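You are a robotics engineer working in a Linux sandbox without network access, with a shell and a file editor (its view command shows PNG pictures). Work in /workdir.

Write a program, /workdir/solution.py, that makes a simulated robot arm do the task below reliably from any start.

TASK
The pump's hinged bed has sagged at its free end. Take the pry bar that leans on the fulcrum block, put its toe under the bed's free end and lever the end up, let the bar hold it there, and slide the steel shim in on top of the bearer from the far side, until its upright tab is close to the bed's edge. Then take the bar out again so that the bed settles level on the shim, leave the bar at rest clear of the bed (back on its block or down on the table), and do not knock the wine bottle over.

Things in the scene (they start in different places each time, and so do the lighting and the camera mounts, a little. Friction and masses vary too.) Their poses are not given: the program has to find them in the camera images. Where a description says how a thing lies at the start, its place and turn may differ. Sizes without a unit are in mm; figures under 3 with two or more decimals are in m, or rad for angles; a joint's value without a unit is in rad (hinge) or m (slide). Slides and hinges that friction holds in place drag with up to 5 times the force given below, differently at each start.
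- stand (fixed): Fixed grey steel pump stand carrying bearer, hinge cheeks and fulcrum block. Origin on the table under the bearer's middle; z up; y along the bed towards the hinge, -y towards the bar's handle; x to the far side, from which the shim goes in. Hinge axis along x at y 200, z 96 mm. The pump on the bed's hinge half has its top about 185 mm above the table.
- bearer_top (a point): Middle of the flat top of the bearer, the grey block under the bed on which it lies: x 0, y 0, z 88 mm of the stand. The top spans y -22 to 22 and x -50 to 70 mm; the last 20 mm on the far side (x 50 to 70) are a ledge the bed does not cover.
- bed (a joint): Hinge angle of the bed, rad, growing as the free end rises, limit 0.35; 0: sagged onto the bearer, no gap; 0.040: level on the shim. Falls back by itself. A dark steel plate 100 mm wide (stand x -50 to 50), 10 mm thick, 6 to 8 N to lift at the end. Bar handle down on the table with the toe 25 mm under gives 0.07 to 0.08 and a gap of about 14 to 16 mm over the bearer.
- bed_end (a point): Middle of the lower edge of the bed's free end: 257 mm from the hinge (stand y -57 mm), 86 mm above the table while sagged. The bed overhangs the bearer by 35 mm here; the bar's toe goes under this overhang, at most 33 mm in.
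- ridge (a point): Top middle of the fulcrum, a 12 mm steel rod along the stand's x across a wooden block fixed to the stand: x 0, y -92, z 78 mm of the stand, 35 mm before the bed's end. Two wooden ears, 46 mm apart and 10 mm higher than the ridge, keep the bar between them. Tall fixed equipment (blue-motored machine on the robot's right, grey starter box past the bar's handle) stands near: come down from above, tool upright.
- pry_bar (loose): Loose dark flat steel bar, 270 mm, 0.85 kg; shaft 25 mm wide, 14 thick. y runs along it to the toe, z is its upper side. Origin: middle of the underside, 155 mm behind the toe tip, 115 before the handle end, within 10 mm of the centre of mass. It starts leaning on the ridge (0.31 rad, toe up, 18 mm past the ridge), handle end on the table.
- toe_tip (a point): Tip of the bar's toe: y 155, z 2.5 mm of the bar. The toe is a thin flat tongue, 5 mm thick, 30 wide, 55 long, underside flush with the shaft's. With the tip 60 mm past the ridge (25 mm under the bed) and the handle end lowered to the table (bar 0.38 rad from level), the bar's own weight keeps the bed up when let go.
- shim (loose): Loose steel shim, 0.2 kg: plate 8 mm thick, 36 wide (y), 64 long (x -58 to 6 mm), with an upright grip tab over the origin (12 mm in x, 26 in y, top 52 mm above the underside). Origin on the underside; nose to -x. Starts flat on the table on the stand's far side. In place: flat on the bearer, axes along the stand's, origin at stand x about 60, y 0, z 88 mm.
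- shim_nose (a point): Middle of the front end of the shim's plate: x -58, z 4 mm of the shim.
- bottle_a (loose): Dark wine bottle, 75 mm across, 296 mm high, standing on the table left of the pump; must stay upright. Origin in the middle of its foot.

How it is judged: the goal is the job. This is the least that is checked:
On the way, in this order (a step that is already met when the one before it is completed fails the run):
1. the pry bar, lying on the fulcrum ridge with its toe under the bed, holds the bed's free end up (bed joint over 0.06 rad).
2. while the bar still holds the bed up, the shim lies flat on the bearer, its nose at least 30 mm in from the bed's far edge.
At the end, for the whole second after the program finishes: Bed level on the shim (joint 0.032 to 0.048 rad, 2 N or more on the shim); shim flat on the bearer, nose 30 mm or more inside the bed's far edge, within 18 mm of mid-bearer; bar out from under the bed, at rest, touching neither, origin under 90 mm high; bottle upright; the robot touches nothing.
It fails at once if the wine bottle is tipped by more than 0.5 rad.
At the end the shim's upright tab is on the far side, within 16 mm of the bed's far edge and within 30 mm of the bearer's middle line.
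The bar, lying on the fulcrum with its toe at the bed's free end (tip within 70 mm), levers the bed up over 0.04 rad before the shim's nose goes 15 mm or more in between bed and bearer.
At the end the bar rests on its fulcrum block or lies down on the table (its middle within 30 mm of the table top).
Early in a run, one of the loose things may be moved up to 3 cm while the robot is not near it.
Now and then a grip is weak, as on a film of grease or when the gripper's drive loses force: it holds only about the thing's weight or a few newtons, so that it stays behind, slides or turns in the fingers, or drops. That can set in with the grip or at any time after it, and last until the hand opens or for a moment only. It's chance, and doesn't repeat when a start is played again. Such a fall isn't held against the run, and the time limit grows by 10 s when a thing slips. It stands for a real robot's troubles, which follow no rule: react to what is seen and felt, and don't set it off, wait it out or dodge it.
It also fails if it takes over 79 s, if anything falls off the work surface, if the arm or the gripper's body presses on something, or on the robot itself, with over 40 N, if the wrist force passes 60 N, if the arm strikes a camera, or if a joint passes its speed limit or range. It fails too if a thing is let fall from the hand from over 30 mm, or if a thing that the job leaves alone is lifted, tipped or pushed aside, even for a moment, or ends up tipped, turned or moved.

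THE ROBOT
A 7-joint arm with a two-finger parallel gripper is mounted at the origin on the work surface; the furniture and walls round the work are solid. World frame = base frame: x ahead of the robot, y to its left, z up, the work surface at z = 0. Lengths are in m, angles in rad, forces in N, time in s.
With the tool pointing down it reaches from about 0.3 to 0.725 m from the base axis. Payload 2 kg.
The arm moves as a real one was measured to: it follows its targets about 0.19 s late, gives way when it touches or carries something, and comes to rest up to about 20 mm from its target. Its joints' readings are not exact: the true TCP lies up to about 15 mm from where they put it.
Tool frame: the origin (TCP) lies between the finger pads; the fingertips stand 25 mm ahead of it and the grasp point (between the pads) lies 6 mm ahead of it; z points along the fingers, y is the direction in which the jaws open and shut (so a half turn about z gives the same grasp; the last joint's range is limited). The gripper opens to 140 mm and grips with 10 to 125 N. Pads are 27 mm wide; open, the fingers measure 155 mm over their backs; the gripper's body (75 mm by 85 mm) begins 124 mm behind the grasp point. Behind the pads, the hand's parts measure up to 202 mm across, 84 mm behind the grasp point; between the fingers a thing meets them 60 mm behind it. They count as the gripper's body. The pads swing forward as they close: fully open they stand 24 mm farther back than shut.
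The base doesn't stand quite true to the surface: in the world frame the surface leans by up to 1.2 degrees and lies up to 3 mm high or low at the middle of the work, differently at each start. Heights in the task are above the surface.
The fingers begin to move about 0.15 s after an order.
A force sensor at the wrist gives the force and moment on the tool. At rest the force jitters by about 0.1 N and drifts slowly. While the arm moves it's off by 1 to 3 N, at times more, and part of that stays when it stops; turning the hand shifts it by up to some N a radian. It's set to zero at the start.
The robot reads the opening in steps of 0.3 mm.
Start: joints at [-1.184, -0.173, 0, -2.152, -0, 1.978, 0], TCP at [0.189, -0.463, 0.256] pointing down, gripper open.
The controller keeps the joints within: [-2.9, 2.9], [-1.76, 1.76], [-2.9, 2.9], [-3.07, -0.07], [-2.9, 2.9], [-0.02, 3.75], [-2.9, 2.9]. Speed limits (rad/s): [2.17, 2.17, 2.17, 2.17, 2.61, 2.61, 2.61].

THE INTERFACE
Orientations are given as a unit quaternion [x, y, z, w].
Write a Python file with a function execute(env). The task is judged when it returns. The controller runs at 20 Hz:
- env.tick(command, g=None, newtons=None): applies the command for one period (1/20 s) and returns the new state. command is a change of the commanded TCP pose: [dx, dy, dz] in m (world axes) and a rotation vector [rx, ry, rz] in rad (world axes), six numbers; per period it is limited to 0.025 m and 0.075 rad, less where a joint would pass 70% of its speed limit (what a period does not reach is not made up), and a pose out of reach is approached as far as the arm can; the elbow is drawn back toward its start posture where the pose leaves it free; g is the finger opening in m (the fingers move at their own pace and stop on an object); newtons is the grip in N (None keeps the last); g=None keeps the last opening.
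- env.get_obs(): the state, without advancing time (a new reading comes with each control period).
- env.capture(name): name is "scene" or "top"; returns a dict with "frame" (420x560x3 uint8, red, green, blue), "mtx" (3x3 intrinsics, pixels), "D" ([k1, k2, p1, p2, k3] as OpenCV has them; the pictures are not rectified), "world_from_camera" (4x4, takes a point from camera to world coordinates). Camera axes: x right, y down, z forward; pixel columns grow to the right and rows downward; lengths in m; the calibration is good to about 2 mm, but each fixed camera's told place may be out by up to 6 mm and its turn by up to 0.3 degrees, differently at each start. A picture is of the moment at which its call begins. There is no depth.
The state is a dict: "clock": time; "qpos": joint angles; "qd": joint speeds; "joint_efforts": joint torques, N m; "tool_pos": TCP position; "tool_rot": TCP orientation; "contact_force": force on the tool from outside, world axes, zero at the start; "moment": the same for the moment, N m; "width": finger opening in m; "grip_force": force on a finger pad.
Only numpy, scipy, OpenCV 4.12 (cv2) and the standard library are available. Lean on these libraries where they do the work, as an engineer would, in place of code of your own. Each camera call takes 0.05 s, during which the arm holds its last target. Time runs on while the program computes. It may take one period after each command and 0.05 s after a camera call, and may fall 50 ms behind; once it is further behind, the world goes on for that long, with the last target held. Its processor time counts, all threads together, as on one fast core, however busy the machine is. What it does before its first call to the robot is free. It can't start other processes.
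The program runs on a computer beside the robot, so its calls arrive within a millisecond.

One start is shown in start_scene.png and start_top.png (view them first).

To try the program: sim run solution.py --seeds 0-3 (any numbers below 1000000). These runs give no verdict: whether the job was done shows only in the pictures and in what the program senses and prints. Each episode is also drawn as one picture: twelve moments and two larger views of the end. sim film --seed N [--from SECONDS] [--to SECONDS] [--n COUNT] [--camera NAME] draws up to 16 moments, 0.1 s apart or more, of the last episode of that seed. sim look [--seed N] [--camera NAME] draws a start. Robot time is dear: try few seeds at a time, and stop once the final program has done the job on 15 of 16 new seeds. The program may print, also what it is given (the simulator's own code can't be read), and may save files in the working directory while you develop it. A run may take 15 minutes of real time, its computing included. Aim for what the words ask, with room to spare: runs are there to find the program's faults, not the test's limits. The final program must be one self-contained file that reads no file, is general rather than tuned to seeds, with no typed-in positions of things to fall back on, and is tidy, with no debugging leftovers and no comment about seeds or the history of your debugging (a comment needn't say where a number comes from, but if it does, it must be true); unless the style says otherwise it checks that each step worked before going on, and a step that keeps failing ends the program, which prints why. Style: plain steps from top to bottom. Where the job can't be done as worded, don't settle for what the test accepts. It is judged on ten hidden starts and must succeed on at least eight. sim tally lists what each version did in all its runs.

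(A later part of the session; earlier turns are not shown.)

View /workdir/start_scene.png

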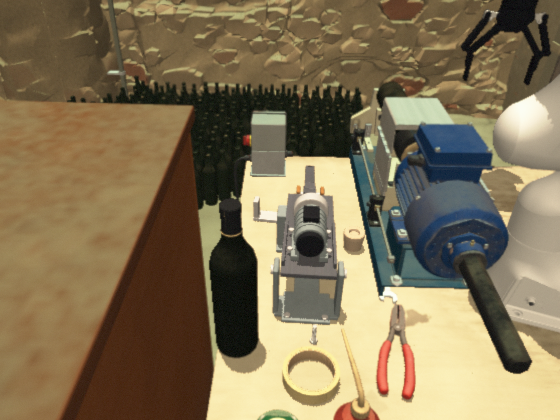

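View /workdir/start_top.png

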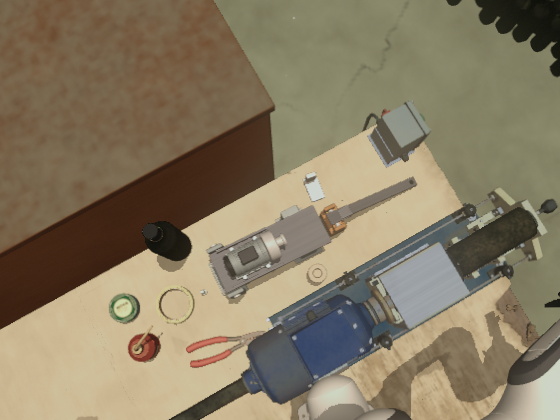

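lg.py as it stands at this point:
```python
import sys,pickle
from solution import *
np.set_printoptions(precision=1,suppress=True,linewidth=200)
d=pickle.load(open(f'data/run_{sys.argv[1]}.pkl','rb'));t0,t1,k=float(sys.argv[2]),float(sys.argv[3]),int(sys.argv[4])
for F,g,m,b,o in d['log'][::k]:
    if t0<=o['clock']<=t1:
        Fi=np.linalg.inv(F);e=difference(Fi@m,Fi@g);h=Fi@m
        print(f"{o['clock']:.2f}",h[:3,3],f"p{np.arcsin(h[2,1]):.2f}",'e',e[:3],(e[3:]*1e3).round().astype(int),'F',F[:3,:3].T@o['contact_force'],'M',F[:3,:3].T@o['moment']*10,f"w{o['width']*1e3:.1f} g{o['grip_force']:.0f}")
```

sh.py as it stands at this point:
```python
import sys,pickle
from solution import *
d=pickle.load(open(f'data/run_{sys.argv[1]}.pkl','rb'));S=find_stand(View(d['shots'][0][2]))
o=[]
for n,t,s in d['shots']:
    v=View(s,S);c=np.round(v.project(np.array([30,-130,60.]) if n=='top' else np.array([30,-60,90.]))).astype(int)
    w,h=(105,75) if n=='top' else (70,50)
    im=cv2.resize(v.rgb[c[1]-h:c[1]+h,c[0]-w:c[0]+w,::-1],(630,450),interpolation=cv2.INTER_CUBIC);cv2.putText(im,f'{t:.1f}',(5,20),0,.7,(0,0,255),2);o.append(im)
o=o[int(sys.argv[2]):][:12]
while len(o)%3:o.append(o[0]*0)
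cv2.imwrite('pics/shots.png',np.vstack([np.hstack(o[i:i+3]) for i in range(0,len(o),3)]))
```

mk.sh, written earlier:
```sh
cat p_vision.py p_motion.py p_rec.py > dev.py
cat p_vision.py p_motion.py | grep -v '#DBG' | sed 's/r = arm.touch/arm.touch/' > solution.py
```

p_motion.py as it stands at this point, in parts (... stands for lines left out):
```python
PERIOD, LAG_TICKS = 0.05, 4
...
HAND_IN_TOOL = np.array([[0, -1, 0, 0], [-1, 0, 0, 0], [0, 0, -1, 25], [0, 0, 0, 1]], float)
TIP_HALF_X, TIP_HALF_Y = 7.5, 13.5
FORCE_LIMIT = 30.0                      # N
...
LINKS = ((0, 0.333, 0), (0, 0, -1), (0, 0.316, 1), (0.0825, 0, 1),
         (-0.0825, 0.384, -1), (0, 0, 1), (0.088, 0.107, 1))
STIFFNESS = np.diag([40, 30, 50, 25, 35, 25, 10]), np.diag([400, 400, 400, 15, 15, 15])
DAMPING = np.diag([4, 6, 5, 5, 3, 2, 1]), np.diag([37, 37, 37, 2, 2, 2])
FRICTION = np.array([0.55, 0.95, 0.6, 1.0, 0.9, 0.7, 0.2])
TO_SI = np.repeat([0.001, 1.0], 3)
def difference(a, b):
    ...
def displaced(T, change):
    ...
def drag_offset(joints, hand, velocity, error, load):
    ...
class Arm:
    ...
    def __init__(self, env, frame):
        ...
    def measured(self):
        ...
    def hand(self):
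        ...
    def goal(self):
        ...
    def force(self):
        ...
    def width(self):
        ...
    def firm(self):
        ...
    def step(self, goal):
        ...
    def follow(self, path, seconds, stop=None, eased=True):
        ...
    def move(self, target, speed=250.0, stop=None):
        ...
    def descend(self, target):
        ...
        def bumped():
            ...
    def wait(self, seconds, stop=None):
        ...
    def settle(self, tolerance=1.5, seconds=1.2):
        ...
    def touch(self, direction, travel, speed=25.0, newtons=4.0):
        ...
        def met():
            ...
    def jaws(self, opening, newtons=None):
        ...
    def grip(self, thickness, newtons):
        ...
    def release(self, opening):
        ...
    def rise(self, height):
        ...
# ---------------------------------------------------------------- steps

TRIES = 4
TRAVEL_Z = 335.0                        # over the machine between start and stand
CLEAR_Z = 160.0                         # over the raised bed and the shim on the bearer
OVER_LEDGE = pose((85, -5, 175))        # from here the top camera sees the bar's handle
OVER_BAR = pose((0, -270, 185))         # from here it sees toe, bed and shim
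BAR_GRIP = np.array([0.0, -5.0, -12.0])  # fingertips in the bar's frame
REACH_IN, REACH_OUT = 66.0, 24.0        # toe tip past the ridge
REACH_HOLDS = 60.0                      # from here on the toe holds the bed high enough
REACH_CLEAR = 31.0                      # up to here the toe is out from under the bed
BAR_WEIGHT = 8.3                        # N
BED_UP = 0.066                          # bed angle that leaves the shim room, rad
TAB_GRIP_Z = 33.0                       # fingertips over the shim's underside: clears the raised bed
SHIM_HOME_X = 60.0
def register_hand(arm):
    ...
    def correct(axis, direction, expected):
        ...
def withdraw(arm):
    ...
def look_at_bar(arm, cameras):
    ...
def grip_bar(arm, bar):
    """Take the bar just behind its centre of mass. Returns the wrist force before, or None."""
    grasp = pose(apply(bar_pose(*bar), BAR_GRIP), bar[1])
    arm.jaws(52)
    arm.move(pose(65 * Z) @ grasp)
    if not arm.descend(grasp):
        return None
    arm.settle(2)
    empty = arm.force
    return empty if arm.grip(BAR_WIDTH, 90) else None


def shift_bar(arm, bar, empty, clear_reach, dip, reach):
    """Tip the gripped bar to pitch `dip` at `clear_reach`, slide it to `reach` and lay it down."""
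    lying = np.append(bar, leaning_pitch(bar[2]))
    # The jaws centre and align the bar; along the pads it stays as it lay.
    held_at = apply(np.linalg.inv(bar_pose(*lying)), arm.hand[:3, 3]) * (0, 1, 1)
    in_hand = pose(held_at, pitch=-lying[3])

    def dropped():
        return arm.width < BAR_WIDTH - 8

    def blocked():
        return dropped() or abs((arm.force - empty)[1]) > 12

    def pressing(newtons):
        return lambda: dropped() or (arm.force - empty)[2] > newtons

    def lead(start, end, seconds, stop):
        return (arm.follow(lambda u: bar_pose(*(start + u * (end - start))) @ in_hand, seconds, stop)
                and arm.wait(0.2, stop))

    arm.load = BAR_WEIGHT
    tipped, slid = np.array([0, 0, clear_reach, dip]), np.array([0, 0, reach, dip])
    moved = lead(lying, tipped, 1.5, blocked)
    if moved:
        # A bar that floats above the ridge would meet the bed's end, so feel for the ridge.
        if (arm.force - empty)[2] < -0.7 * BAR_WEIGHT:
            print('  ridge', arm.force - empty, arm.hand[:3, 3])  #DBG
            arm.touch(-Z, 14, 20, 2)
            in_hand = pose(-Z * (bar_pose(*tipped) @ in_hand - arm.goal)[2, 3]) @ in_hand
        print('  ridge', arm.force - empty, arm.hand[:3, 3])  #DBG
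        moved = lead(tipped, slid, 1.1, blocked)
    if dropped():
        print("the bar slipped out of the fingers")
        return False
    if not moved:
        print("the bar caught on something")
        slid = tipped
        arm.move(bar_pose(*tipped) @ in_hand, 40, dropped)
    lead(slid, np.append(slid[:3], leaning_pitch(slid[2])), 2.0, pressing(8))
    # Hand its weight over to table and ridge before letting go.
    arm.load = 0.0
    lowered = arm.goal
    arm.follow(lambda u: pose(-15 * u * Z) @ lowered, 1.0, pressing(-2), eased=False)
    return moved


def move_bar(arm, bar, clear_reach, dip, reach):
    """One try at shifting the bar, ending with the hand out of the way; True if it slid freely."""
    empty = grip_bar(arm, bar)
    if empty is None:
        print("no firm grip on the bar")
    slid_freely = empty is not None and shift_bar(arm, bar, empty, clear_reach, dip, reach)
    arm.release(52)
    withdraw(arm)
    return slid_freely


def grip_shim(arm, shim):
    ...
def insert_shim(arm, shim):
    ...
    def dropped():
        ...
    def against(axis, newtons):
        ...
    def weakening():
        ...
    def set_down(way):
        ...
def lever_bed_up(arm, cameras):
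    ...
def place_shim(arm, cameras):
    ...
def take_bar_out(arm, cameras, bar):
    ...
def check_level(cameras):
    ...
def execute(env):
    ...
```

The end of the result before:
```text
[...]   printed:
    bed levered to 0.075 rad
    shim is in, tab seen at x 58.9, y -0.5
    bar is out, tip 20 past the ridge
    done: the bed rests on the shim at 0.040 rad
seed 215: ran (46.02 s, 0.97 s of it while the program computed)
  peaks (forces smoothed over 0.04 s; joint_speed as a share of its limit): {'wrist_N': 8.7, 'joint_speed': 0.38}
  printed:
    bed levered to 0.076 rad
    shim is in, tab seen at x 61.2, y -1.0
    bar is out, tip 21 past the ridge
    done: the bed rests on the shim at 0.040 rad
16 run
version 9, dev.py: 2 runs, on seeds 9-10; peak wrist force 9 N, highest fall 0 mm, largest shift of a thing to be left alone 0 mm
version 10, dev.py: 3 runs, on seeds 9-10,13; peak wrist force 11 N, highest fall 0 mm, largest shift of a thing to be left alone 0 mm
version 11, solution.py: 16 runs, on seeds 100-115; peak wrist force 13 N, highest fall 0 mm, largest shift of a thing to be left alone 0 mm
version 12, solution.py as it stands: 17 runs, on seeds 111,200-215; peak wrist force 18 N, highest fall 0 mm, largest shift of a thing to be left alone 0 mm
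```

```bash
cd /workdir; sim run dev.py --seeds 200 | tee o.txt; k=$(grep key o.txt | awk '{print $2}'); python3 lg.py $k 5 21 3; python3 sh.py $k 0
```

View /workdir/pics/shots.png

```text
seed 200: ran (63.51 s, 0.81 s of it while the program computed)
  peaks (forces smoothed over 0.04 s; joint_speed as a share of its limit): {'wrist_N': 16.55, 'joint_speed': 0.37}
  printed:
      bar 2.7 [ 0.613  0.    20.349]
      ridge [  0.544 -10.152  -2.935] [   0.445 -234.005   82.425]
    the bar caught on something
      bar 2.63 [ 2.895 -0.002 19.806]
    the bar caught on something
      bar 2.65 [ 3.254 -0.004 19.263]
    the bar caught on something
      bar 2.65 [ 3.566 -0.005 18.67 ]
    the bar caught on something
      bar 2.62 [ 3.621 -0.006 18.245]
    stopped: the bar does not hold the bed up
    key b163ae
seed 200 drawn, picture: /workdir/pics/film_97_200.png
1 run
5.12 [ 14.9 -25.5 110.2] p-0.00 e [-0.1 -1.5  0.5] [-3 -1 -2] F [ 0.2  0.5 -0. ] M [ 0.2 -0.7  0. ] w0.0 g0
5.27 [ 16.4 -22.7 105.8] p0.00 e [1.4 1.3 0.6] [ 1 -2  2] F [0.8 0.3 0.2] M [ 0.6 -1.1  0. ] w0.0 g0
5.42 [ 16.6 -22.6  97.6] p0.00 e [-0.   0.1 -0. ] [-1  0 -1] F [-2.1  0.4  5.5] M [2.5 7.8 0.5] w-0.0 g3
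5.57 [ 16.6 -22.6  98.1] p0.00 e [-0.1  0.1 -1. ] [ 0  0 -2] F [-0.7 -0.4 -0.5] M [ 0.  -0.5  0.2] w-0.0 g0
5.72 [ 17.2 -23.  103.8] p0.00 e [ 0.5 -0.3 -6.7] [ 2  1 -2] F [-1.2  0.2  0.5] M [-0.4 -0.  -0.1] w-0.0 g0
5.87 [ 21.6 -22.5 111.2] p-0.00 e [-1.4 -1.5 -0.8] [0 0 0] F [-1.3 -0.2  0.5] M [-0.5  0.7 -0.1] w0.0 g0
6.02 [ 37.8 -17.4 116.2] p-0.00 e [-11.6  -3.3   4.2] [-3 -1  2] F [-1.5  0.2  1. ] M [-0.1  0.2  0.1] w-0.0 g0
6.17 [ 66.5  -8.5 117.5] p-0.00 e [-14.5  -2.6   5.5] [-4 -4  4] F [0.2 0.7 0. ] M [ 0.2 -1.2  0. ] w-0.0 g0
6.32 [ 94.9   0.9 113.9] p-0.00 e [-6.8  1.3  1.9] [-1 -4  4] F [ 2.   1.  -0.5] M [ 0.9 -3.6  0.1] w-0.0 g0
6.47 [106.9   3.  105.5] p-0.00 e [3.4 3.  0. ] [-1 -3  1] F [-0.4  0.5  0.1] M [ 0.6 -1.3  0. ] w-0.0 g0
6.62 [105.3  -2.   90.9] p-0.00 e [ 1.8 -2.   5.3] [-2  1 -5] F [-0.1 -0.9 -0.2] M [-0.7 -1.1  0.1] w-0.0 g0
6.77 [101.5  -3.6  78.2] p0.00 e [-2.  -3.6 -0.8] [  2   6 -10] F [-0.7 -0.4 -0.7] M [-0.4 -0.6  0.1] w-0.0 g0
6.92 [102.3  -0.6  76.3] p-0.00 e [-1.2 -0.6 -2.7] [ 0  3 -5] F [-0.5  0.8 -0.3] M [ 0.6 -0.4 -0.1] w-0.0 g0
7.07 [104.3   2.   77. ] p-0.00 e [ 0.8  2.  -2. ] [-2  1  1] F [ 0.3  0.3 -0. ] M [ 0.8 -1.1  0.1] w-0.0 g0
7.22 [102.4   0.8  78. ] p0.00 e [ 3.4  0.8 -1. ] [ 0  0 -6] F [-0.1 -0.2 -0.1] M [-0.1 -1.   0. ] w-0.0 g0
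7.37 [97.6 -2.4 78.9] p0.00 e [ 3.1 -2.4 -0.1] [ 0  0 -9] F [-0.4 -0.5 -0.1] M [-0.4 -0.9 -0. ] w-0.0 g0
7.52 [92.9 -2.2 79. ] p-0.00 e [ 2.8 -2.2 -0. ] [ 0 -1 -6] F [ 0.3 -0.1 -0.3] M [-0.  -0.8 -0. ] w-0.0 g0
7.67 [88.4  0.4 78.9] p-0.00 e [ 2.7  0.4 -0.1] [-1 -1 -2] F [ 2.  -0.2 -1.6] M [-1.  -8.9  0.1] w-0.0 g1
7.82 [88.3  0.5 79.2] p-0.00 e [0. 0. 0.] [0 0 0] F [ 6.1 -0.6 -4.6] M [ -0.9 -24.4  -0. ] w-0.0 g3
7.97 [78.2  0.7 79.4] p-0.00 e [0.4 0.2 0.2] [ 0 -4  1] F [-0.8  0.1 -0.2] M [ 0.1  0.5 -0.1] w-0.0 g0
8.12 [81.3  1.8 81.1] p-0.00 e [-4.7  1.7  2. ] [-1 -3  7] F [-0.3  0.8  0.3] M [ 1.4 -0.1  0. ] w-0.0 g0
8.27 [88.8 -0.9 81.1] p-0.00 e [1.3 5.5 2.1] [-1 -7  6] F [-1.   1.5 -0.1] M [ 1.5 -0.9 -0.1] w-0.0 g0
8.42 [ 88.7 -16.9  79.7] p-0.00 e [ 1.2 13.9  0.7] [-1  1 -4] F [ 0.3  1.3 -0. ] M [ 0.9 -0.9  0.1] w-0.0 g0
8.57 [ 87.9 -44.   79.2] p-0.00 e [ 0.4 11.1  0.2] [-3  3 -6] F [ 0.9 -0.7  0.2] M [-1.4 -1.5  0. ] w-0.0 g0
8.72 [ 85.1 -65.7  78.1] p-0.00 e [-0.5 -4.2 -0.9] [-3  1 -8] F [ 0.6 -1.9 -0.4] M [-1.6 -1.4  0.1] w-0.0 g0
8.87 [ 75.9 -68.1  76.3] p0.00 e [ 5.  -6.6 -2.7] [ 1  1 -5] F [-1.6  0.  -0.7] M [0.2 0.8 0. ] w0.0 g0
9.02 [ 69.9 -63.1  77.4] p0.00 e [ 0.9 -1.6 -1.6] [1 5 0] F [ 0.1  0.6 -0.1] M [ 0.4 -0.8  0. ] w-0.0 g0
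9.17 [ 69.3 -60.2  79.4] p-0.00 e [ 0.3 -0.2  0.4] [-1  1  5] F [ 0.1 -0.6  0.1] M [-0.  -0.9  0.2] w-0.0 g0
9.32 [ 68.3 -57.5  79.6] p-0.00 e [-0.7 -1.9  0.6] [-2  0  9] F [-0.2 -0.9  0.1] M [-0.1 -0.7  0.3] w-0.0 g0
9.47 [ 67.6 -53.7  78.8] p-0.00 e [-1.4 -2.6 -0.2] [-1  2 10] F [-0.3 -0.2 -0.2] M [-0.  -0.8  0.1] w-0.0 g0
9.62 [ 68.4 -48.8  78.3] p-0.00 e [-0.6 -2.2 -0.7] [-1  2  7] F [-0.1 -0.3  0.2] M [ 0.  -1.   0.2] w-0.0 g0
9.77 [ 69.1 -43.6  78.5] p-0.00 e [ 0.1 -1.4 -0.5] [-1  1  5] F [-0.6 -6.6 -3.6] M [-26.6   1.3   1. ] w0.0 g4
9.92 [ 68.8 -35.4  78.7] p-0.00 e [-0.4 -0.2 -0. ] [-1 -1 -2] F [-0.6 -0.3 -0.2] M [0.4 0.2 0.1] w-0.0 g0
10.07 [ 68.7 -37.4  79.2] p-0.00 e [-0.4  2.7  0.6] [-1  0 -5] F [-0.1  0.2  0. ] M [ 0.4 -0.9  0. ] w-0.0 g0
10.22 [ 69.1 -43.2  81. ] p-0.00 e [-0.1  1.9  0.4] [-2  0 -6] F [-0.2 -0.1 -1.1] M [-0.2 -0.7  0. ] w-0.0 g0
10.37 [ 69.6 -44.8  89.9] p0.00 e [  0.4   0.3 -13.2] [ 2  3 -6] F [-0.2  0.1 -1.5] M [-0.1 -0.7  0.1] w-0.0 g0
10.52 [ 71.6 -45.9 116.4] p0.00 e [  2.4  -0.8 -19.1] [ 2  3 -4] F [ 0.2  0.1 -0.4] M [-0.2 -1.2 -0. ] w-0.0 g0
10.67 [ 72.4 -46.9 151.5] p-0.00 e [ 3.3 -1.8 -6.6] [-3 -2 -2] F [ 0.7 -0.   2. ] M [-0.5 -1.7 -0. ] w-0.0 g0
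10.82 [ 69.7 -44.6 170.4] p-0.01 e [-1.5 -4.5  8.5] [-6 -6  1] F [-1.  -0.5  0.4] M [-0.9  0.1 -0.1] w-0.0 g0
10.97 [ 72.  -32.8 172.7] p-0.00 e [ -6.4 -11.1   4. ] [-2 -2  9] F [-1.2 -0.8 -0.2] M [-0.7 -0.3  0.2] w-0.0 g0
11.12 [ 80.3 -13.3 172.5] p0.00 e [-4.1 -6.9 -2. ] [ 0  1 11] F [0.2 1.1 0.4] M [ 1.5 -1.3  0.1] w-0.0 g0
11.32 [ 87.8   1.  174.2] p-0.00 e [ 2.8  6.  -0.8] [ 0 -1  9] F [-0.1  0.2 -0.2] M [ 0.4 -1.2  0. ] w-0.0 g0
11.47 [ 86.2  -1.1 174.8] p0.00 e [ 1.8  5.5 -0.3] [1 2 3] F [-0.2  1.2  0.1] M [ 1.3 -1.3  0. ] w-0.0 g0
11.62 [ 81.9 -14.4 174.8] p-0.00 e [ 4.3 13.7 -1. ] [ 0  2 -6] F [-0.6  1.9  0. ] M [ 2.1 -1.6  0. ] w-0.0 g0
11.77 [ 70.3 -46.6 176.3] p-0.00 e [ 5.6 21.8 -1.1] [-1  3 -8] F [-0.2  0.3 -0.2] M [ 1.4 -1.1  0.1] w-0.0 g0
11.92 [ 53.7 -96.2 181. ] p0.00 e [ 5.4 23.3  1.7] [ 1  1 -9] F [-0.7 -1.3 -0.4] M [ 0.2 -0.7  0.1] w-0.0 g0
12.07 [  35.5 -153.6  184. ] p0.00 e [ 4.5 19.7  2.6] [  2  -2 -10] F [ 0.5 -0.4 -0.7] M [-0.8 -0.2 -0. ] w-0.0 g0
12.22 [  18.1 -207.4  184.1] p0.00 e [ 2.6 14.2  0.9] [ 3 -2 -9] F [-0.2 -1.2  1.1] M [-1.5  0.1  0. ] w-0.0 g0
12.37 [   5.  -249.8  183.1] p0.00 e [ 0.7  6.7 -1.4] [ 3 -1 -6] F [ 0.1 -1.8 -0.6] M [-2.  -0.2 -0. ] w-0.0 g0
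12.52 [  -2.  -274.5  182. ] p-0.00 e [-2.  -4.5 -3. ] [-1  1 -2] F [-1.7 -0.7 -1.2] M [-0.5  2.2 -0.2] w0.0 g0
12.78 [   1.  -272.   182.4] p0.00 e [ 1.  -2.  -2.6] [0 0 5] F [-0.2 -0.3  0.5] M [-0.2 -1.   0.1] w-0.0 g0
12.93 [   2.5 -268.4  179.1] p-0.00 e [ 2.4 -4.8  7.2] [ 0 -3 10] F [-0.  -0.3  1.4] M [-0.9 -0.7  0.1] w35.0 g0
13.07 [   0.9 -258.4  158.6] p0.00 e [ 0.6 -9.3 16.5] [ 2 -4 10] F [-1.4 -1.1  0.9] M [-0.7 -0.2  0. ] w51.8 g0
13.22 [  -0.6 -241.1  124.1] p0.00 e [-1.2 -7.6 14.4] [4 0 8] F [-0.9  0.7 -1.8] M [ 0.3 -0.5  0. ] w51.8 g0
13.38 [  -0.8 -223.1   93.6] p0.00 e [-1.4  0.6  4.2] [5 4 7] F [ 0.1  2.  -1.9] M [ 1.5 -0.7 -0. ] w51.8 g0
13.53 [   1.5 -217.9   78.9] p0.00 e [ 0.8  4.9 -4.8] [4 2 6] F [0.1 0.4 0.2] M [ 0.2 -0.9  0. ] w51.8 g0
13.68 [   1.3 -219.9   71.4] p0.00 e [0.7 3.  5. ] [1 0 3] F [0.2 2.6 1.3] M [ 5.7 -0.5  1. ] w51.8 g0
13.82 [   0.8 -219.9   57.3] p0.00 e [ 0.2  3.  13.1] [ 1 -1  1] F [-0.8  1.9  1.6] M [ 5.3 -0.4  1. ] w51.8 g0
13.97 [   0.1 -219.6   35.7] p0.00 e [-0.5  3.3  8.7] [1 0 0] F [-1.5  3.7  0.8] M [8.9 0.1 2.3] w51.8 g0
14.12 [   0.4 -218.9   19.8] p0.00 e [-0.3  4.  -3. ] [3 4 2] F [-1.1  4.1  0.7] M [ 8.5 -0.3  2.2] w51.8 g0
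14.28 [   0.7 -218.6   17.1] p0.00 e [ 0.1  4.2 -5.8] [5 6 2] F [-0.1  4.4 -1.7] M [ 9.1 -0.7  2.4] w51.8 g0
14.43 [   0.7 -218.5   17.1] p0.01 e [ 0.1  4.4 -5.7] [6 6 2] F [-0.4  5.1 -1.8] M [10.6 -0.4  2.8] w51.8 g0
14.57 [   0.7 -218.5   17.4] p0.01 e [ 0.1  4.3 -5.4] [6 5 2] F [-0.3  5.6 -2.3] M [12.   0.4  3.2] w51.8 g0
14.72 [   0.6 -218.6   18.2] p0.01 e [-0.   4.3 -4.6] [6 5 1] F [-0.6  6.5 -2.9] M [13.9  1.7  3.7] w51.8 g0
14.88 [   0.8 -218.6   18.8] p0.01 e [ 0.1  4.3 -4. ] [6 4 2] F [-1.   7.  -2.7] M [15.3  2.3  4.1] w51.8 g0
15.03 [   0.7 -218.7   18.9] p0.01 e [ 0.1  4.2 -4. ] [6 4 2] F [-1.5  7.8 -2.5] M [17.   2.6  4.5] w51.8 g0
15.18 [   0.8 -219.    19.4] p0.01 e [ 0.2  3.8 -3.4] [5 4 3] F [-1.5  8.3 -3.4] M [18.6  3.9  4.8] w51.8 g0
15.32 [   1.  -219.    20.2] p0.01 e [ 0.4  3.8 -2.7] [5 3 3] F [-1.4  9.1 -3.4] M [20.   4.4  5.1] w51.8 g0
15.47 [   1.1 -219.1   20.5] p0.01 e [ 0.4  3.8 -2.4] [5 2 3] F [-0.7  9.4 -3.5] M [20.3  2.8  5.2] w51.8 g0
15.62 [   0.9 -219.3   20.6] p0.00 e [ 0.3  3.5 -2.3] [4 3 5] F [-0.3  9.1 -3.7] M [20.1  2.   5.1] w51.8 g0
15.78 [   1.1 -219.6   21.1] p0.00 e [ 0.4  3.3 -1.7] [4 2 5] F [-9.6  7.6 -0.6] M [13.8 30.7  5.6] w29.8 g4
15.93 [  -0.4 -220.2   23.4] p0.00 e [-1.1  2.6  0.5] [4 3 5] F [-0.9  9.6 -5.8] M [19.8 -0.2  4.8] w22.0 g90
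16.07 [  -0.4 -220.1   23.2] p0.00 e [-1.1  2.8  0.4] [5 3 5] F [-1.6 10.6 -4.5] M [21.   0.6  4.9] w22.0 g90
16.23 [  -0.3 -220.1   23.2] p0.00 e [-1.   2.8  0.4] [5 3 5] F [-1.7 10.8 -4.8] M [21.9  1.3  5.1] w22.0 g90
16.38 [  -0.2 -220.2   23.3] p0.00 e [-0.9  2.7  0.5] [5 2 5] F [ -0.3   9.  -11.7] M [20.1  0.5  4.6] w22.0 g90
16.52 [  -0.1 -221.9   23.9] p-0.01 e [-0.7 -1.3 -0.8] [4 1 7] F [  0.    9.5 -10.4] M [23.7  0.1  4.6] w22.0 g90
16.68 [  -0.  -224.9   27.1] p-0.03 e [-0.6 -2.8 -1.7] [10  1  5] F [ -0.1   7.7 -10.7] M [20.4  0.4  3.8] w22.0 g90
16.82 [   0.1 -229.8   32.6] p-0.08 e [-0.4 -5.9 -2.3] [13  0 -1] F [-0.1  2.2 -9.3] M [ 9.5 -0.   0.2] w22.0 g90
16.98 [   1.9 -242.4   44.1] p-0.15 e [  1.5 -16.5   1.6] [  0 -10 -13] F [-0.4 -1.1 -8.6] M [ 4.5 -0.6  0.8] w22.0 g90
17.12 [   1.7 -250.3   57.2] p-0.21 e [  1.4 -22.9   6.5] [ -4 -15 -16] F [-0.1 -1.1 -8. ] M [ 8.1 -0.8  0.2] w22.0 g90
17.27 [   1.3 -246.7   65.1] p-0.27 e [  1.1 -18.3   6. ] [  4 -11 -12] F [-0.  -0.6 -8.1] M [13.  -1.2  0.3] w22.0 g90
17.43 [   1.6 -241.4   69.9] p-0.31 e [  1.4 -12.5   3.1] [12 -6 -6] F [-0.2 -0.2 -8.2] M [15.8 -1.7  0.5] w22.0 g90
17.57 [   1.2 -239.4   74.6] p-0.36 e [  1.2 -10.4   1.3] [12 -5 -4] F [-0.2 -0.3 -6.7] M [18.3 -2.1  0.4] w22.0 g90
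17.73 [   1.3 -239.    80.4] p-0.40 e [  1.3 -10.1   2.8] [ 6 -7 -4] F [-0.  -1.1 -7. ] M [16.8 -1.8  0.4] w22.0 g90
17.88 [   0.8 -236.    82.8] p-0.42 e [ 0.8 -7.2  3.6] [ 0 -7 -2] F [ 0.2 -1.  -7. ] M [18.  -2.1  0.3] w22.0 g90
18.02 [   0.4 -233.8   82.4] p-0.42 e [ 0.4 -4.9  3.2] [-3 -5 -1] F [ 0.1 -1.1 -5.8] M [18.1 -1.9  0.6] w22.0 g90
18.18 [   0.3 -233.7   82.3] p-0.42 e [ 0.3 -5.9  3.2] [-4 -5 -2] F [ 0.3 -2.5 -5.8] M [15.1 -3.2  0.5] w22.0 g90
18.32 [  -0.4 -231.5   82.3] p-0.42 e [-0.4 -8.6  3.7] [-5 -4 -3] F [ 0.1 -3.  -5.2] M [14.3 -2.2  0.3] w22.0 g90
18.48 [  -1.1 -224.4   81.3] p-0.42 e [-0.3  5.2 -0.7] [1 2 1] F [ 0.5  1.2 -6.6] M [25.2 -3.8  2.5] w22.0 g90
18.62 [  -0.7 -225.2   81.3] p-0.42 e [-0.7  3.6  2.1] [-1 -4 -6] F [-0.2  1.2 -6.6] M [24.4 -1.1  0.6] w22.0 g90
18.77 [  -0.7 -228.7   80.5] p-0.41 e [-0.7  0.2  2.2] [ -2  -5 -10] F [-0.6  1.3 -5.5] M [24.3 -0.5  0.6] w22.0 g90
18.93 [  -0.1 -229.4   78.5] p-0.40 e [-0.1 -0.4  2.8] [-7 -4 -7] F [-0.2  0.4 -5.6] M [21.7  0.2  0.7] w22.0 g90
19.07 [   0.1 -229.6   75.3] p-0.38 e [ 0.1 -0.6  3.5] [-13  -3  -4] F [-0.7  0.5 -5.6] M [21.4 -0.1  0.7] w22.0 g90
19.23 [   0.1 -229.8   70.4] p-0.34 e [ 0.1 -0.9  3.6] [-17  -3  -3] F [-0.1  1.7 -5. ] M [21.7 -1.9  0.4] w22.0 g90
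19.38 [  -0.6 -229.7   65. ] p-0.30 e [-0.6 -1.1  3.8] [-20   0  -6] F [ 0.1  0.9 -5.5] M [18.2 -2.2  0.3] w22.0 g90
19.52 [  -1.  -229.4   58.6] p-0.26 e [-1.  -1.4  3.7] [-20   2  -6] F [-0.1  1.3 -5.5] M [16.2 -2.   0.2] w22.0 g90
19.68 [  -1.2 -228.7   51.6] p-0.21 e [-1.2 -1.7  3. ] [-19   3  -4] F [-0.5  1.6 -5.7] M [13.6 -1.8  0.3] w22.0 g90
19.82 [  -1.3 -227.7   44.8] p-0.16 e [-1.3 -1.9  2.4] [-17   4  -2] F [-0.4  0.2 -5.4] M [10.8 -1.1  0.5] w22.0 g90
19.98 [  -1.4 -226.4   38.4] p-0.12 e [-1.4 -2.   1.8] [-15   3   0] F [-0.8  0.4 -5.8] M [ 8.2 -0.5  0.5] w22.0 g90
20.12 [  -1.5 -224.9   32.7] p-0.08 e [-1.5 -2.   1. ] [-12   3   2] F [-1.3 -0.1 -5.9] M [5.7 0.4 0.9] w22.0 g90
20.27 [  -1.5 -223.6   27.9] p-0.04 e [-1.5 -1.9  0.3] [-8  3  3] F [-0.9 -0.5 -6.6] M [3.6 1.  1.2] w22.0 g90
20.43 [  -1.5 -222.2   24.4] p-0.02 e [-1.5 -1.6 -0.3] [-4  2  4] F [-1.4  1.2 -5.8] M [2.7 1.4 1.7] w22.0 g90
20.57 [  -0.8 -220.3   23. ] p-0.00 e [-0.8 -0.3 -0.3] [-1  1  5] F [-0.9  0.7 -6.9] M [1.5 1.8 2.1] w22.0 g90
20.73 [  -0.7 -220.3   23. ] p-0.00 e [-0.7 -0.3 -0.2] [-2  1  5] F [-0.7  0.7 -6.8] M [1.4 1.9 2. ] w22.0 g90
20.88 [  -1.  -220.1   22.4] p-0.00 e [-0.1  0.1 -0.3] [0 0 0] F [-1.5  1.2  3.7] M [3.7 4.  2.2] w22.0 g91
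```

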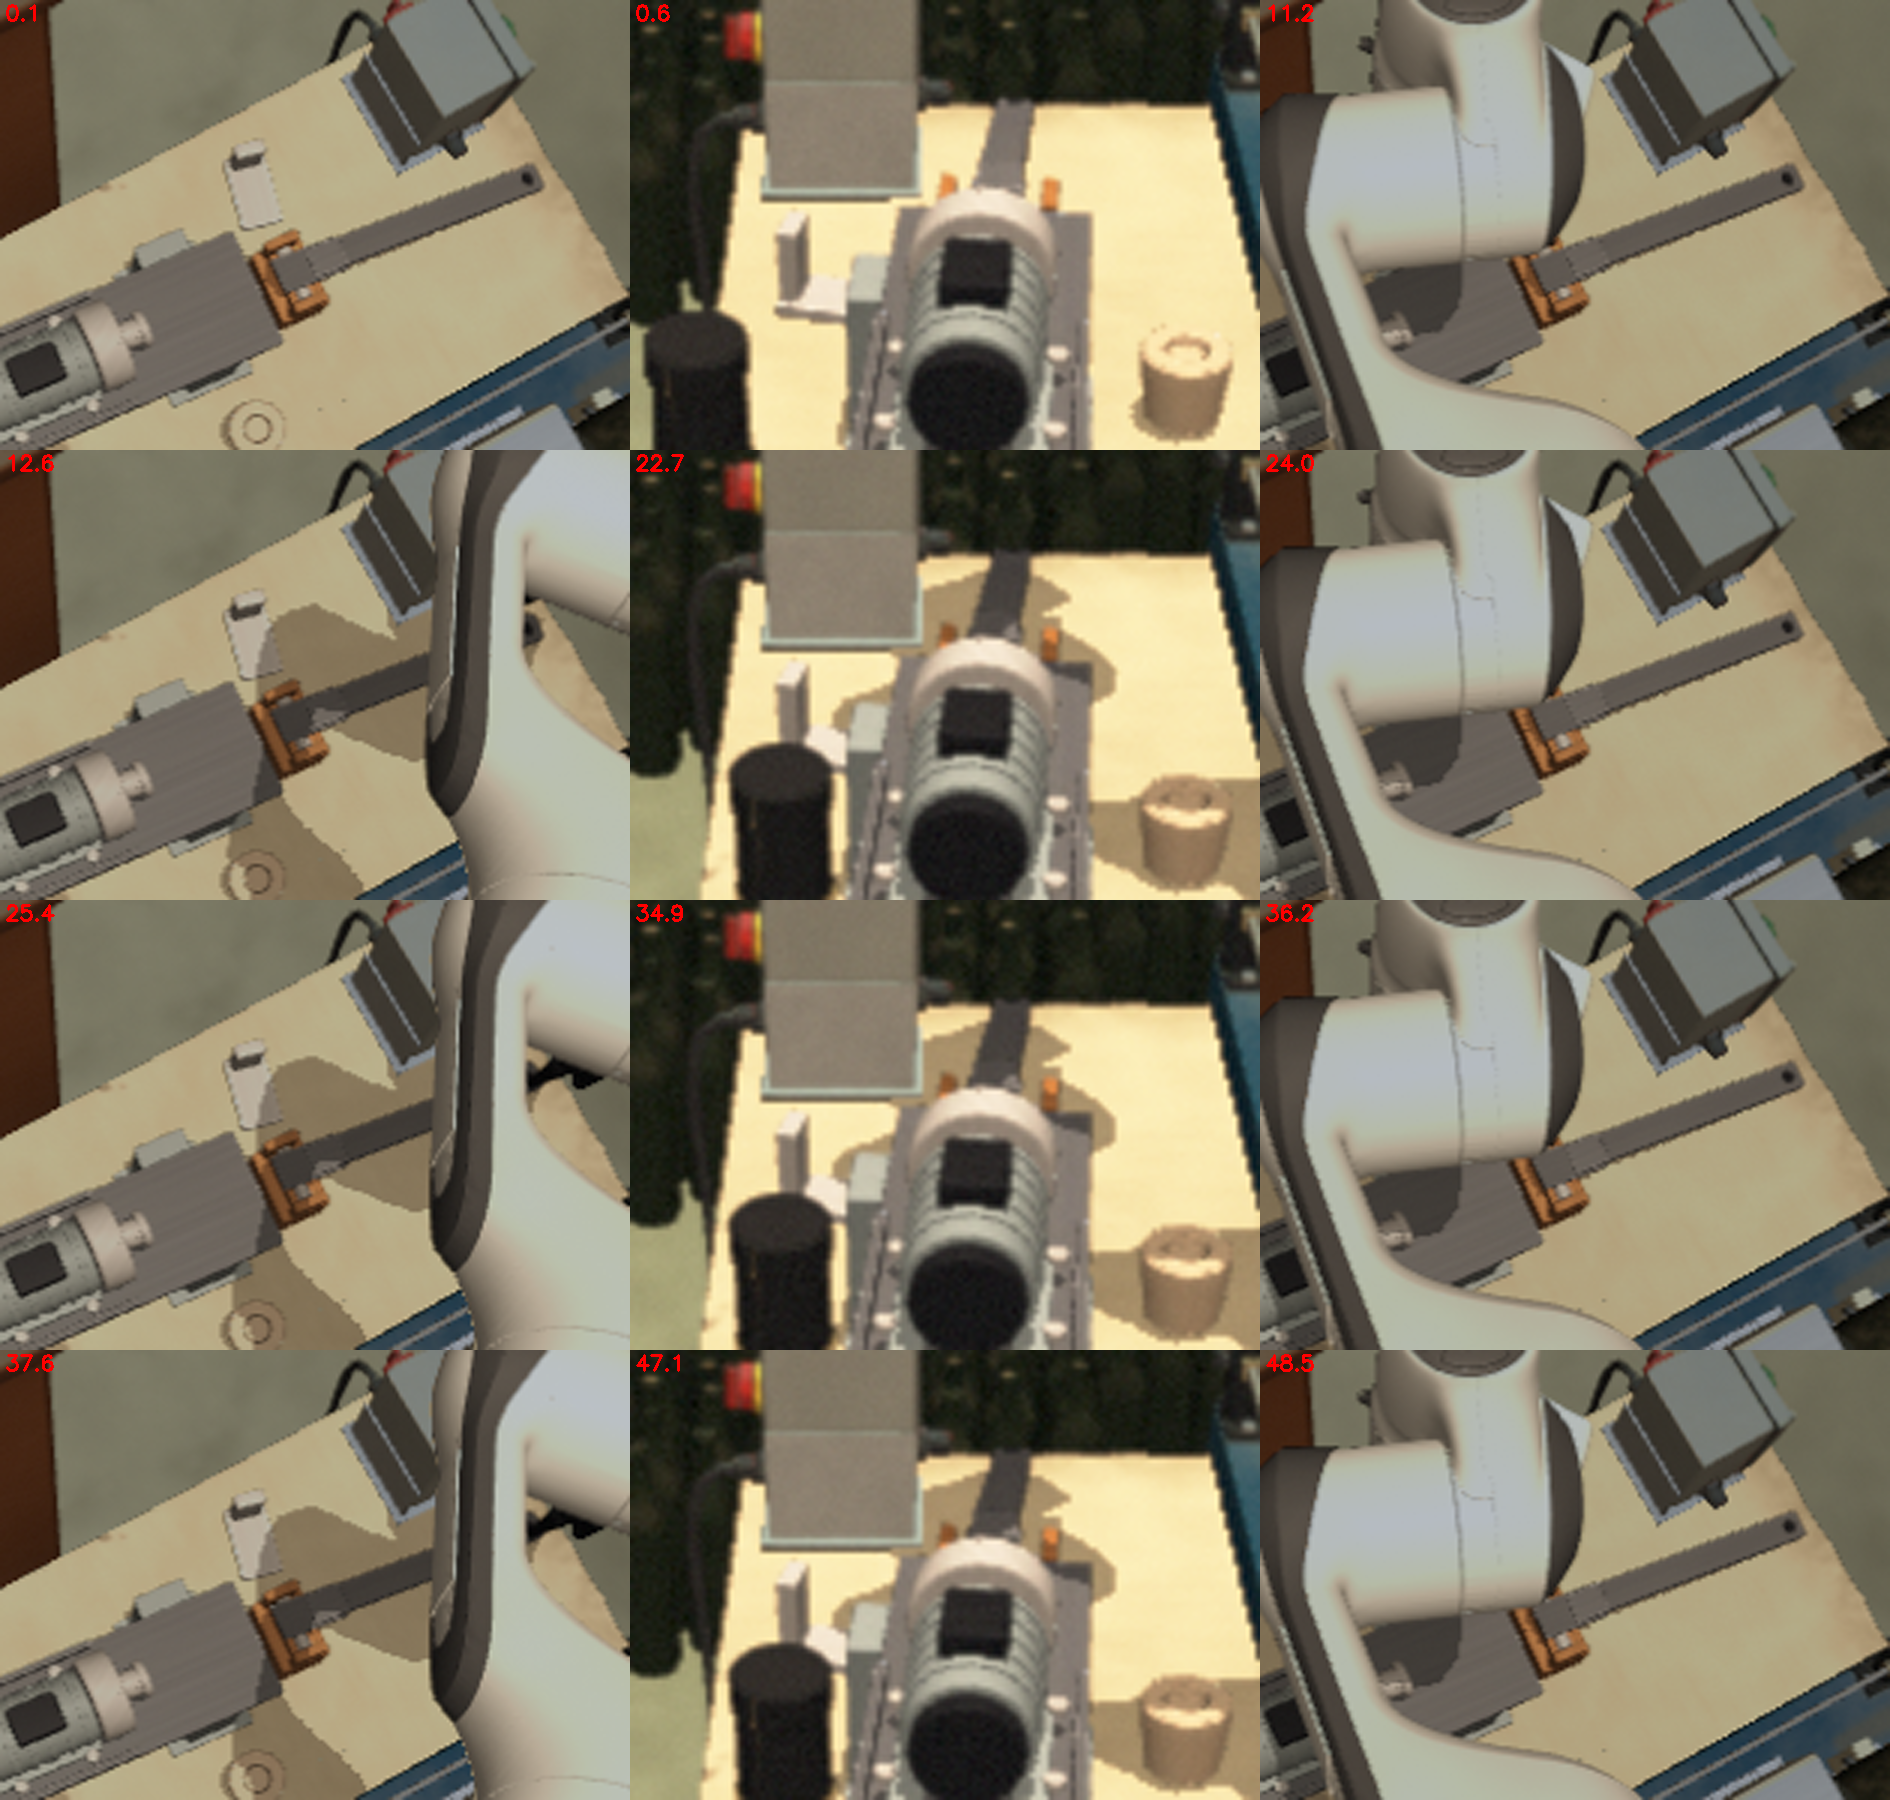

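```bash
cd /workdir; python3 - <<'E'
s=open('p_motion.py').read()
def rep(a,b):
    global s
    assert a in s,a
    s=s.replace(a,b)
rep("BAR_GRIP = np.array([0.0, -5.0, -12.0])  # fingertips in the bar's frame\n","BAR_GRIP = np.array([0.0, 2.0, -12.0])  # fingertips in the bar's frame\nBAR_GRIP_PITCH = -0.15                  # the hand leans away from the starter box, rad\nBAR_OPENING = 46.0\n")
rep("BAR_GRIP), bar[1])","BAR_GRIP), bar[1], BAR_GRIP_PITCH)")
rep("arm.jaws(52)","arm.jaws(BAR_OPENING)");rep("arm.release(52)","arm.release(BAR_OPENING)")
rep("arm.move(pose(65 * Z) @ grasp)","arm.move(grasp @ pose(65 * Z))")
rep("pitch=-lying[3])","pitch=BAR_GRIP_PITCH - lying[3])")
rep('"""Take the bar just behind its centre of mass.','"""Take the bar near its centre of mass.')
open('p_motion.py','w').write(s)
E
sh mk.sh; sim run dev.py --seeds 200;  python3 lg.py b163ae 13 22 4; python3 lg.py b163ae 37 46 6
```

```text
seed 200: ran (45.81 s, 1.46 s of it while the program computed)
  peaks (forces smoothed over 0.04 s; joint_speed as a share of its limit): {'wrist_N': 13.99, 'joint_speed': 0.48}
  printed:
      bar 2.7 [ 0.531  0.001 20.405]
      ridge [ 0.522 -0.845 -1.322] [   1.92  -224.418   83.206]
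    bed levered to 0.086 rad
      on table 0.96 [ 115.244 -109.73    -0.154]
      plate [ 116.669 -110.723   10.156]
      ledge [114.    0.  121.5] [112.279  -0.404 119.901] [-0.36  -0.423 -1.25 ]
      in [ 59.145   0.072 121.885] [-0.179  0.556 -1.993]
      bar 1.73 [ 0.013 -0.003 66.587]
      on table 0.43 [165.418  38.731   1.598]
      on bearer 0.43 [59.303 -1.056 -0.021]
    shim is in, tab seen at x 59.3, y -1.1
      ridge [-0.317 -1.69  -3.208] [   1.077 -178.596   64.127]
      bar 1.07 [ 0.514 -0.014 21.757]
    bar is out, tip 22 past the ridge
    done: the bed rests on the shim at 0.041 rad
    key b163ae
seed 200 drawn, picture: /workdir/pics/film_98_200.png
1 run
13.00 [   1.4 -266.9  175.3] p-0.02 e [ 1.3 -9.5  9.2] [12 -3 11] F [-0.5 -1.2  1.2] M [-1.2 -0.5  0. ] w45.0 g0
13.20 [  -1.  -244.9  141.6] p-0.07 e [ -1.3 -13.5  14.6] [22  5  5] F [-0.6 -0.6 -0.7] M [ 1.4 -0.7 -0. ] w46.0 g0
13.40 [   1.7 -211.9   98.5] p-0.13 e [ 1.1 -2.   3.9] [15 10  8] F [ 0.3  2.  -2. ] M [ 5.3 -1.1  0.1] w46.0 g0
13.60 [   3.1 -198.3   79. ] p-0.14 e [ 2.5  8.7 -6.2] [6 0 7] F [ 0.4  0.3 -0.3] M [ 4.1 -0.9  0.1] w46.0 g0
13.80 [   0.9 -209.    72.8] p-0.16 e [ 0.2  1.7 12. ] [-6 -8  1] F [-0.3 -0.6  1.3] M [ 2.8 -0.3  0. ] w46.0 g0
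14.00 [   0.4 -214.7   46.7] p-0.15 e [-0.2  0.1 13. ] [-4 -6 -1] F [-0.7 -0.9 -1. ] M [ 3.  -0.7  0.3] w46.0 g0
14.20 [  -0.  -213.5   20. ] p-0.15 e [-0.7  2.7 -5.1] [5 2 1] F [-0.3 -0.5 -1.4] M [ 3.6 -0.2  0. ] w46.0 g0
14.40 [   1.  -214.8   19.7] p-0.15 e [ 0.3  1.4 -5.3] [3 2 2] F [-0.2 -0.3 -0.3] M [ 3.2 -0.8  0.2] w46.0 g0
14.60 [   2.4 -216.    26. ] p-0.15 e [1.8 0.1 0.9] [-1 -3  2] F [-0.2 -0.2  0.1] M [ 3.3 -0.6  0.2] w46.0 g0
14.80 [  -0.4 -216.3   26.5] p-0.15 e [-1.  -0.2  1.5] [0 3 1] F [ 0.7 -0.1  1.7] M [ 3.4 -4.4  0.9] w22.0 g90
15.00 [  -0.2 -216.6   27. ] p-0.15 e [-0.8 -0.5  1.9] [-1  1  0] F [-1.3  0.5  1.6] M [5.9 2.5 0.1] w22.0 g90
15.20 [  -0.2 -216.6   27. ] p-0.15 e [-0.8 -0.5  2. ] [-1  1  0] F [-1.4  0.8  2.2] M [ 6.2  3.2 -0. ] w22.0 g90
15.40 [   0.1 -216.9   27.5] p-0.15 e [-0.5 -0.2  0.4] [0 1 0] F [-2.   0.9 -3. ] M [ 8.8  5.3 -0.4] w21.7 g85
15.60 [   0.6 -221.1   30.5] p-0.18 e [ 0.  -3.2 -0.4] [ 3 -4 -1] F [-0.6  0.2 -4.4] M [14.3 -0.3  0.3] w21.7 g90
15.80 [   1.1 -223.    36.6] p-0.22 e [ 0.6 -2.9 -1.8] [15 -2  0] F [-0.4 -0.3 -5.5] M [11.6 -0.6  0.5] w21.7 g90
16.00 [   1.5 -225.    46.8] p-0.30 e [ 1.1 -2.6 -1.5] [17  1  1] F [-0.6 -1.5 -4.5] M [12.9 -0.7  0.4] w21.7 g90
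16.20 [   1.8 -226.3   58.3] p-0.38 e [ 1.5 -2.4 -0.8] [17 -2  0] F [-0.2 -2.5 -4.5] M [13.4 -0.8  0.1] w21.7 g90
16.40 [   2.2 -226.5   68.8] p-0.46 e [ 2.1 -2.  -0.5] [18 -6  1] F [ 0.  -3.3 -4.8] M [15.4 -3.6  0.4] w21.7 g90
16.60 [   1.2 -224.8   77.4] p-0.52 e [ 1.2 -0.4  0.2] [15 -3 -2] F [ 0.2 -2.6 -3.7] M [17.2 -3.5  0.5] w21.7 g90
16.80 [   1.5 -224.3   82.9] p-0.56 e [ 1.5 -0.1  1.9] [ 3 -5 -2] F [-0.3 -1.2 -2.5] M [21.1 -0.9  0.6] w21.7 g90
17.00 [   1.9 -224.4   83.2] p-0.57 e [ 1.9 -0.2  2. ] [-3 -5  1] F [-0.2 -1.1 -1.5] M [21.5 -0.7  0.2] w21.7 g91
17.20 [   1.4 -224.2   83.7] p-0.57 e [ 1.4 -2.3  2.7] [-4 -4 -2] F [ 0.6 -3.7 -3. ] M [15.3 -3.6  0.8] w21.7 g90
17.40 [  -0.2 -218.6   83.2] p-0.57 e [-0.2 -5.2  3.1] [-4 -2 -6] F [-0.5 -4.1 -1.9] M [13.2 -2.7  0.5] w21.7 g90
17.60 [  -0.6 -208.5   82.4] p-0.57 e [-0.6 -7.   3.4] [-5  0 -3] F [-0.2 -4.1 -1.9] M [11.7 -2.2  0.4] w21.7 g90
17.80 [  -0.9 -195.1   80.9] p-0.57 e [-0.9 -5.4  3.1] [-5  1 -2] F [-0.5 -4.  -1.9] M [ 9.9 -1.2  0.1] w21.7 g90
18.00 [   0.4 -183.7   79.3] p-0.57 e [ 0.4 -2.6  2.3] [-2 -2  1] F [-1.2 -4.5  0.7] M [ 5.9  1.1 -0.6] w21.7 g91
18.20 [   1.  -181.6   78.8] p-0.57 e [ 1.  -2.8  2.2] [-1 -3  1] F [-0.7 -5.1  1. ] M [ 6.2 -1.1  0.3] w21.7 g91
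18.40 [   0.6 -181.4   78.8] p-0.57 e [ 0.6 -2.6  2.2] [-3 -3 -1] F [-0.8 -5.2  1.5] M [ 5.4 -0.4 -0. ] w21.7 g91
18.60 [   0.3 -180.7   78.3] p-0.56 e [ 0.3 -1.8  3.5] [-18  -4  -6] F [-0.9 -5.1  0.1] M [ 5.5 -0.9  0. ] w21.7 g90
18.80 [   0.3 -177.    74.5] p-0.52 e [0.3 1.9 3.3] [-21  -3  -7] F [-0.3 -4.4  0.5] M [ 5.  -1.1  0.3] w21.7 g90
19.00 [   0.3 -176.8   68.8] p-0.46 e [0.3 1.9 2.7] [-19  -2  -4] F [-0.8 -4.   1.2] M [ 6.5 -0.2  0.3] w21.7 g91
19.20 [   0.2 -176.5   63.3] p-0.39 e [0.2 1.6 3.1] [-19  -2  -2] F [-0.5 -2.7  0.2] M [ 1.5 -0.8 -0.6] w21.7 g91
19.40 [   0.  -175.9   56.7] p-0.32 e [0.  1.2 2.7] [-20  -2  -1] F [-2.  -0.8  3.2] M [ 6.4  4.5 -1.1] w21.7 g91
19.60 [  -0.5 -175.    50.6] p-0.25 e [-0.5  0.6  2.7] [-21  -1  -1] F [-1.1 -1.6  2.7] M [3.1 1.1 0.1] w21.7 g91
19.80 [  -1.1 -173.6   44.5] p-0.18 e [-1.1  0.2  1.9] [-17   4  -1] F [-1.8 -1.4  2.7] M [3.  2.5 0. ] w21.7 g91
20.00 [  -1.5 -172.    39.3] p-0.12 e [-1.5  0.2  0.9] [-8  4  1] F [-2.2 -0.9  3.3] M [2.5 3.9 0.4] w21.7 g91
20.20 [  -1.8 -170.9   36.5] p-0.09 e [-0.1  0.1 -0. ] [7 0 0] F [-2.6  0.9  4.8] M [ 6.8  5.1 -0.4] w21.7 g91
20.40 [  -2.1 -170.8   36.1] p-0.08 e [-0.3  0.2 -0.4] [0 1 1] F [-2.3 -0.2 13.7] M [-1.8  5.8 -1.4] w21.7 g92
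20.60 [  -5.5 -166.    26.9] p-0.07 e [-3.7  5.  -9.6] [11 13  2] F [-0.1  0.1 -0.6] M [ 2.1 -1.2  0.1] w46.0 g0
20.80 [  -7.8 -163.3   20.4] p-0.06 e [ -6.    7.7 -16.1] [18 23  3] F [-0.3 -0.   0.1] M [ 1.8 -0.9  0.1] w46.0 g0
21.00 [  -3.4 -164.3   26.3] p-0.06 e [ -1.6   6.7 -24.8] [14 10  1] F [-0.9 -0.1 -2.4] M [ 1.6 -1.1  0.3] w46.0 g0
21.20 [  -0.5 -168.6   62.8] p-0.04 e [  1.3   2.4 -35.5] [ 0  4 -2] F [ 0.7 -0.2 -1. ] M [ 0.6 -0.9  0.1] w46.0 g0
21.40 [   0.  -172.2  122.8] p-0.02 e [  1.8  -1.2 -22.6] [-9 -4 -3] F [-0.4 -0.4  1.9] M [-0.1 -0.7 -0. ] w46.0 g0
21.60 [  -2.7 -172.4  158.8] p-0.01 e [-1.   0.3 -1.6] [-5 -7  1] F [-0.   0.7  0.6] M [ 1.2 -0.2 -0. ] w46.0 g0
21.80 [  -2.4 -186.2  162.3] p0.00 e [-1.2 17.5 -6. ] [1 2 5] F [-0.2  1.2 -1.2] M [ 1.5 -0.8  0.1] w46.0 g0
22.00 [  -1.  -229.9  169.5] p0.00 e [-0.6 17.7 -9.9] [4 2 0] F [ 0.1 -0.7 -0.4] M [-1.  -0.8 -0. ] w46.0 g0
37.11 [  -0.8 -169.8   35.3] p-0.15 e [-0.6 -0.2  1.8] [-1  1  1] F [-2.   0.5  1.2] M [5.5 2.3 2. ] w22.0 g89
37.41 [  -0.9 -169.8   35.3] p-0.15 e [-0.7 -0.2  1.8] [-1  1  1] F [-2.   0.7 -0.5] M [6.4 2.8 2.2] w22.0 g89
37.71 [  -0.3 -171.6   37.4] p-0.17 e [-0.2 -0.9  0.2] [ 5 -2  3] F [-1.   1.7 -5.4] M [12.8  0.2  0.9] w22.0 g88
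38.01 [   0.  -175.4   43. ] p-0.24 e [ 0.2 -2.4 -0.3] [12 -1  1] F [-1.  -0.4 -5.3] M [10.   0.3  1.1] w22.0 g88
38.31 [   0.5 -178.9   50.9] p-0.33 e [ 0.5 -3.5 -0.5] [14  0  0] F [-0.8 -1.8 -4.4] M [11.8  0.9 -0.1] w21.7 g89
38.61 [   0.7 -179.5   58.6] p-0.42 e [ 0.7 -2.6 -0.1] [14 -3 -3] F [ 0.3 -2.5 -5.7] M [12.6 -2.2  0.2] w21.7 g89
38.91 [   1.  -178.5   63.8] p-0.48 e [ 1.  -1.1  1.3] [ 1 -2 -2] F [-0.7 -1.6 -3.8] M [15.6 -0.  -0.1] w21.7 g90
39.21 [   1.1 -178.6   64.1] p-0.48 e [ 1.1 -0.9  1.6] [-3 -3 -2] F [-0.8 -1.8 -3.6] M [16.1 -0.1 -0. ] w21.7 g90
39.51 [   1.2 -178.9   63.8] p-0.48 e [1.2 8.7 1.8] [-2 -4 -2] F [-2.   3.7 -1.4] M [29.7  4.  -0.9] w21.7 g90
39.81 [   3.9 -192.3   62.6] p-0.48 e [ 3.9 12.2  1.7] [  1 -11   0] F [-0.2  2.7 -2.1] M [29.7 -1.2  0.7] w21.7 g90
40.11 [   3.6 -212.5   60.8] p-0.48 e [3.6 5.3 0.7] [ 2 -6 -4] F [-0.2  2.6 -2.1] M [29.7 -2.7  0.7] w21.7 g90
40.41 [   2.2 -218.4   60.7] p-0.48 e [2.2 1.6 0.7] [ 0 -5 -4] F [ 1.  2. -3.] M [28.2 -6.   0.9] w21.7 g90
40.71 [   2.  -218.5   59.3] p-0.47 e [2.  1.3 0.7] [-1 -6 -4] F [ 1.1  2.1 -2.1] M [27.7 -5.7  0.8] w21.7 g90
41.01 [   2.  -218.4   55.2] p-0.44 e [2.  0.9 1.4] [-7 -2 -1] F [ 1.2  2.2 -2.3] M [26.9 -6.   0.8] w21.7 g90
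41.31 [   0.  -220.    48.5] p-0.39 e [ 0.  -1.9  1.4] [-12   0  -3] F [ 1.5  1.4 -2.9] M [23.4 -6.3  0.3] w21.7 g90
41.61 [  -0.4 -219.2   40.8] p-0.33 e [-0.4 -2.8  1. ] [-13   1  -2] F [ 1.7  0.8 -2.8] M [20.3 -6.3  0.3] w21.7 g90
41.91 [  -1.3 -217.5   33.9] p-0.28 e [-1.3 -3.   0.7] [-12   5  -4] F [ 1.3 -0.2 -3.7] M [15.6 -5.6 -0.1] w21.7 g90
42.21 [  -1.1 -216.4   29.8] p-0.24 e [-1.1 -3.4  1.2] [-8  2 -1] F [ 0.7 -0.4 -3.4] M [ 5.1 -4.5 -0.4] w21.7 g89
42.51 [  -1.6 -216.2   29.6] p-0.23 e [-1.6 -3.6  2.2] [-7  0  1] F [-0.5 -1.4 -1.7] M [-2.5 -0.8 -0.7] w21.7 g89
42.81 [  -1.8 -216.1   29.2] p-0.23 e [-0.2  0.1 -0.4] [ 1  0 -1] F [ 0.6 -0.1  0.6] M [ 4.8 -1.4  0.2] w31.8 g0
43.11 [  -6.  -213.1   22.7] p-0.22 e [-4.5  3.1 -6.9] [ 8 11 -1] F [-0.1  0.1 -0.1] M [ 4.7 -1.1  0.1] w46.0 g0
43.41 [  -5.4 -213.    32.7] p-0.19 e [ -3.9   3.2 -22.7] [-9 16  0] F [-0.8  0.2 -2.5] M [ 4.9 -1.1  0.2] w46.0 g0
43.71 [  -2.5 -220.3  114. ] p-0.08 e [ -1.   -4.1 -20.2] [-33   7  -6] F [-0.9 -1.3 -0.1] M [ 0.4 -0.9 -0. ] w46.0 g0
44.01 [  -3.  -220.6  169. ] p0.00 e [-1.7  1.2  6.4] [ 1 -7  3] F [-0.8  1.  -0.3] M [0.7 0.3 0. ] w46.0 g0
44.31 [   1.8 -250.6  174.7] p0.01 e [ 1.9 13.8 -7.7] [7 2 8] F [ 0.4 -0.5 -0. ] M [-1.2 -1.1 -0.1] w46.0 g0
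```

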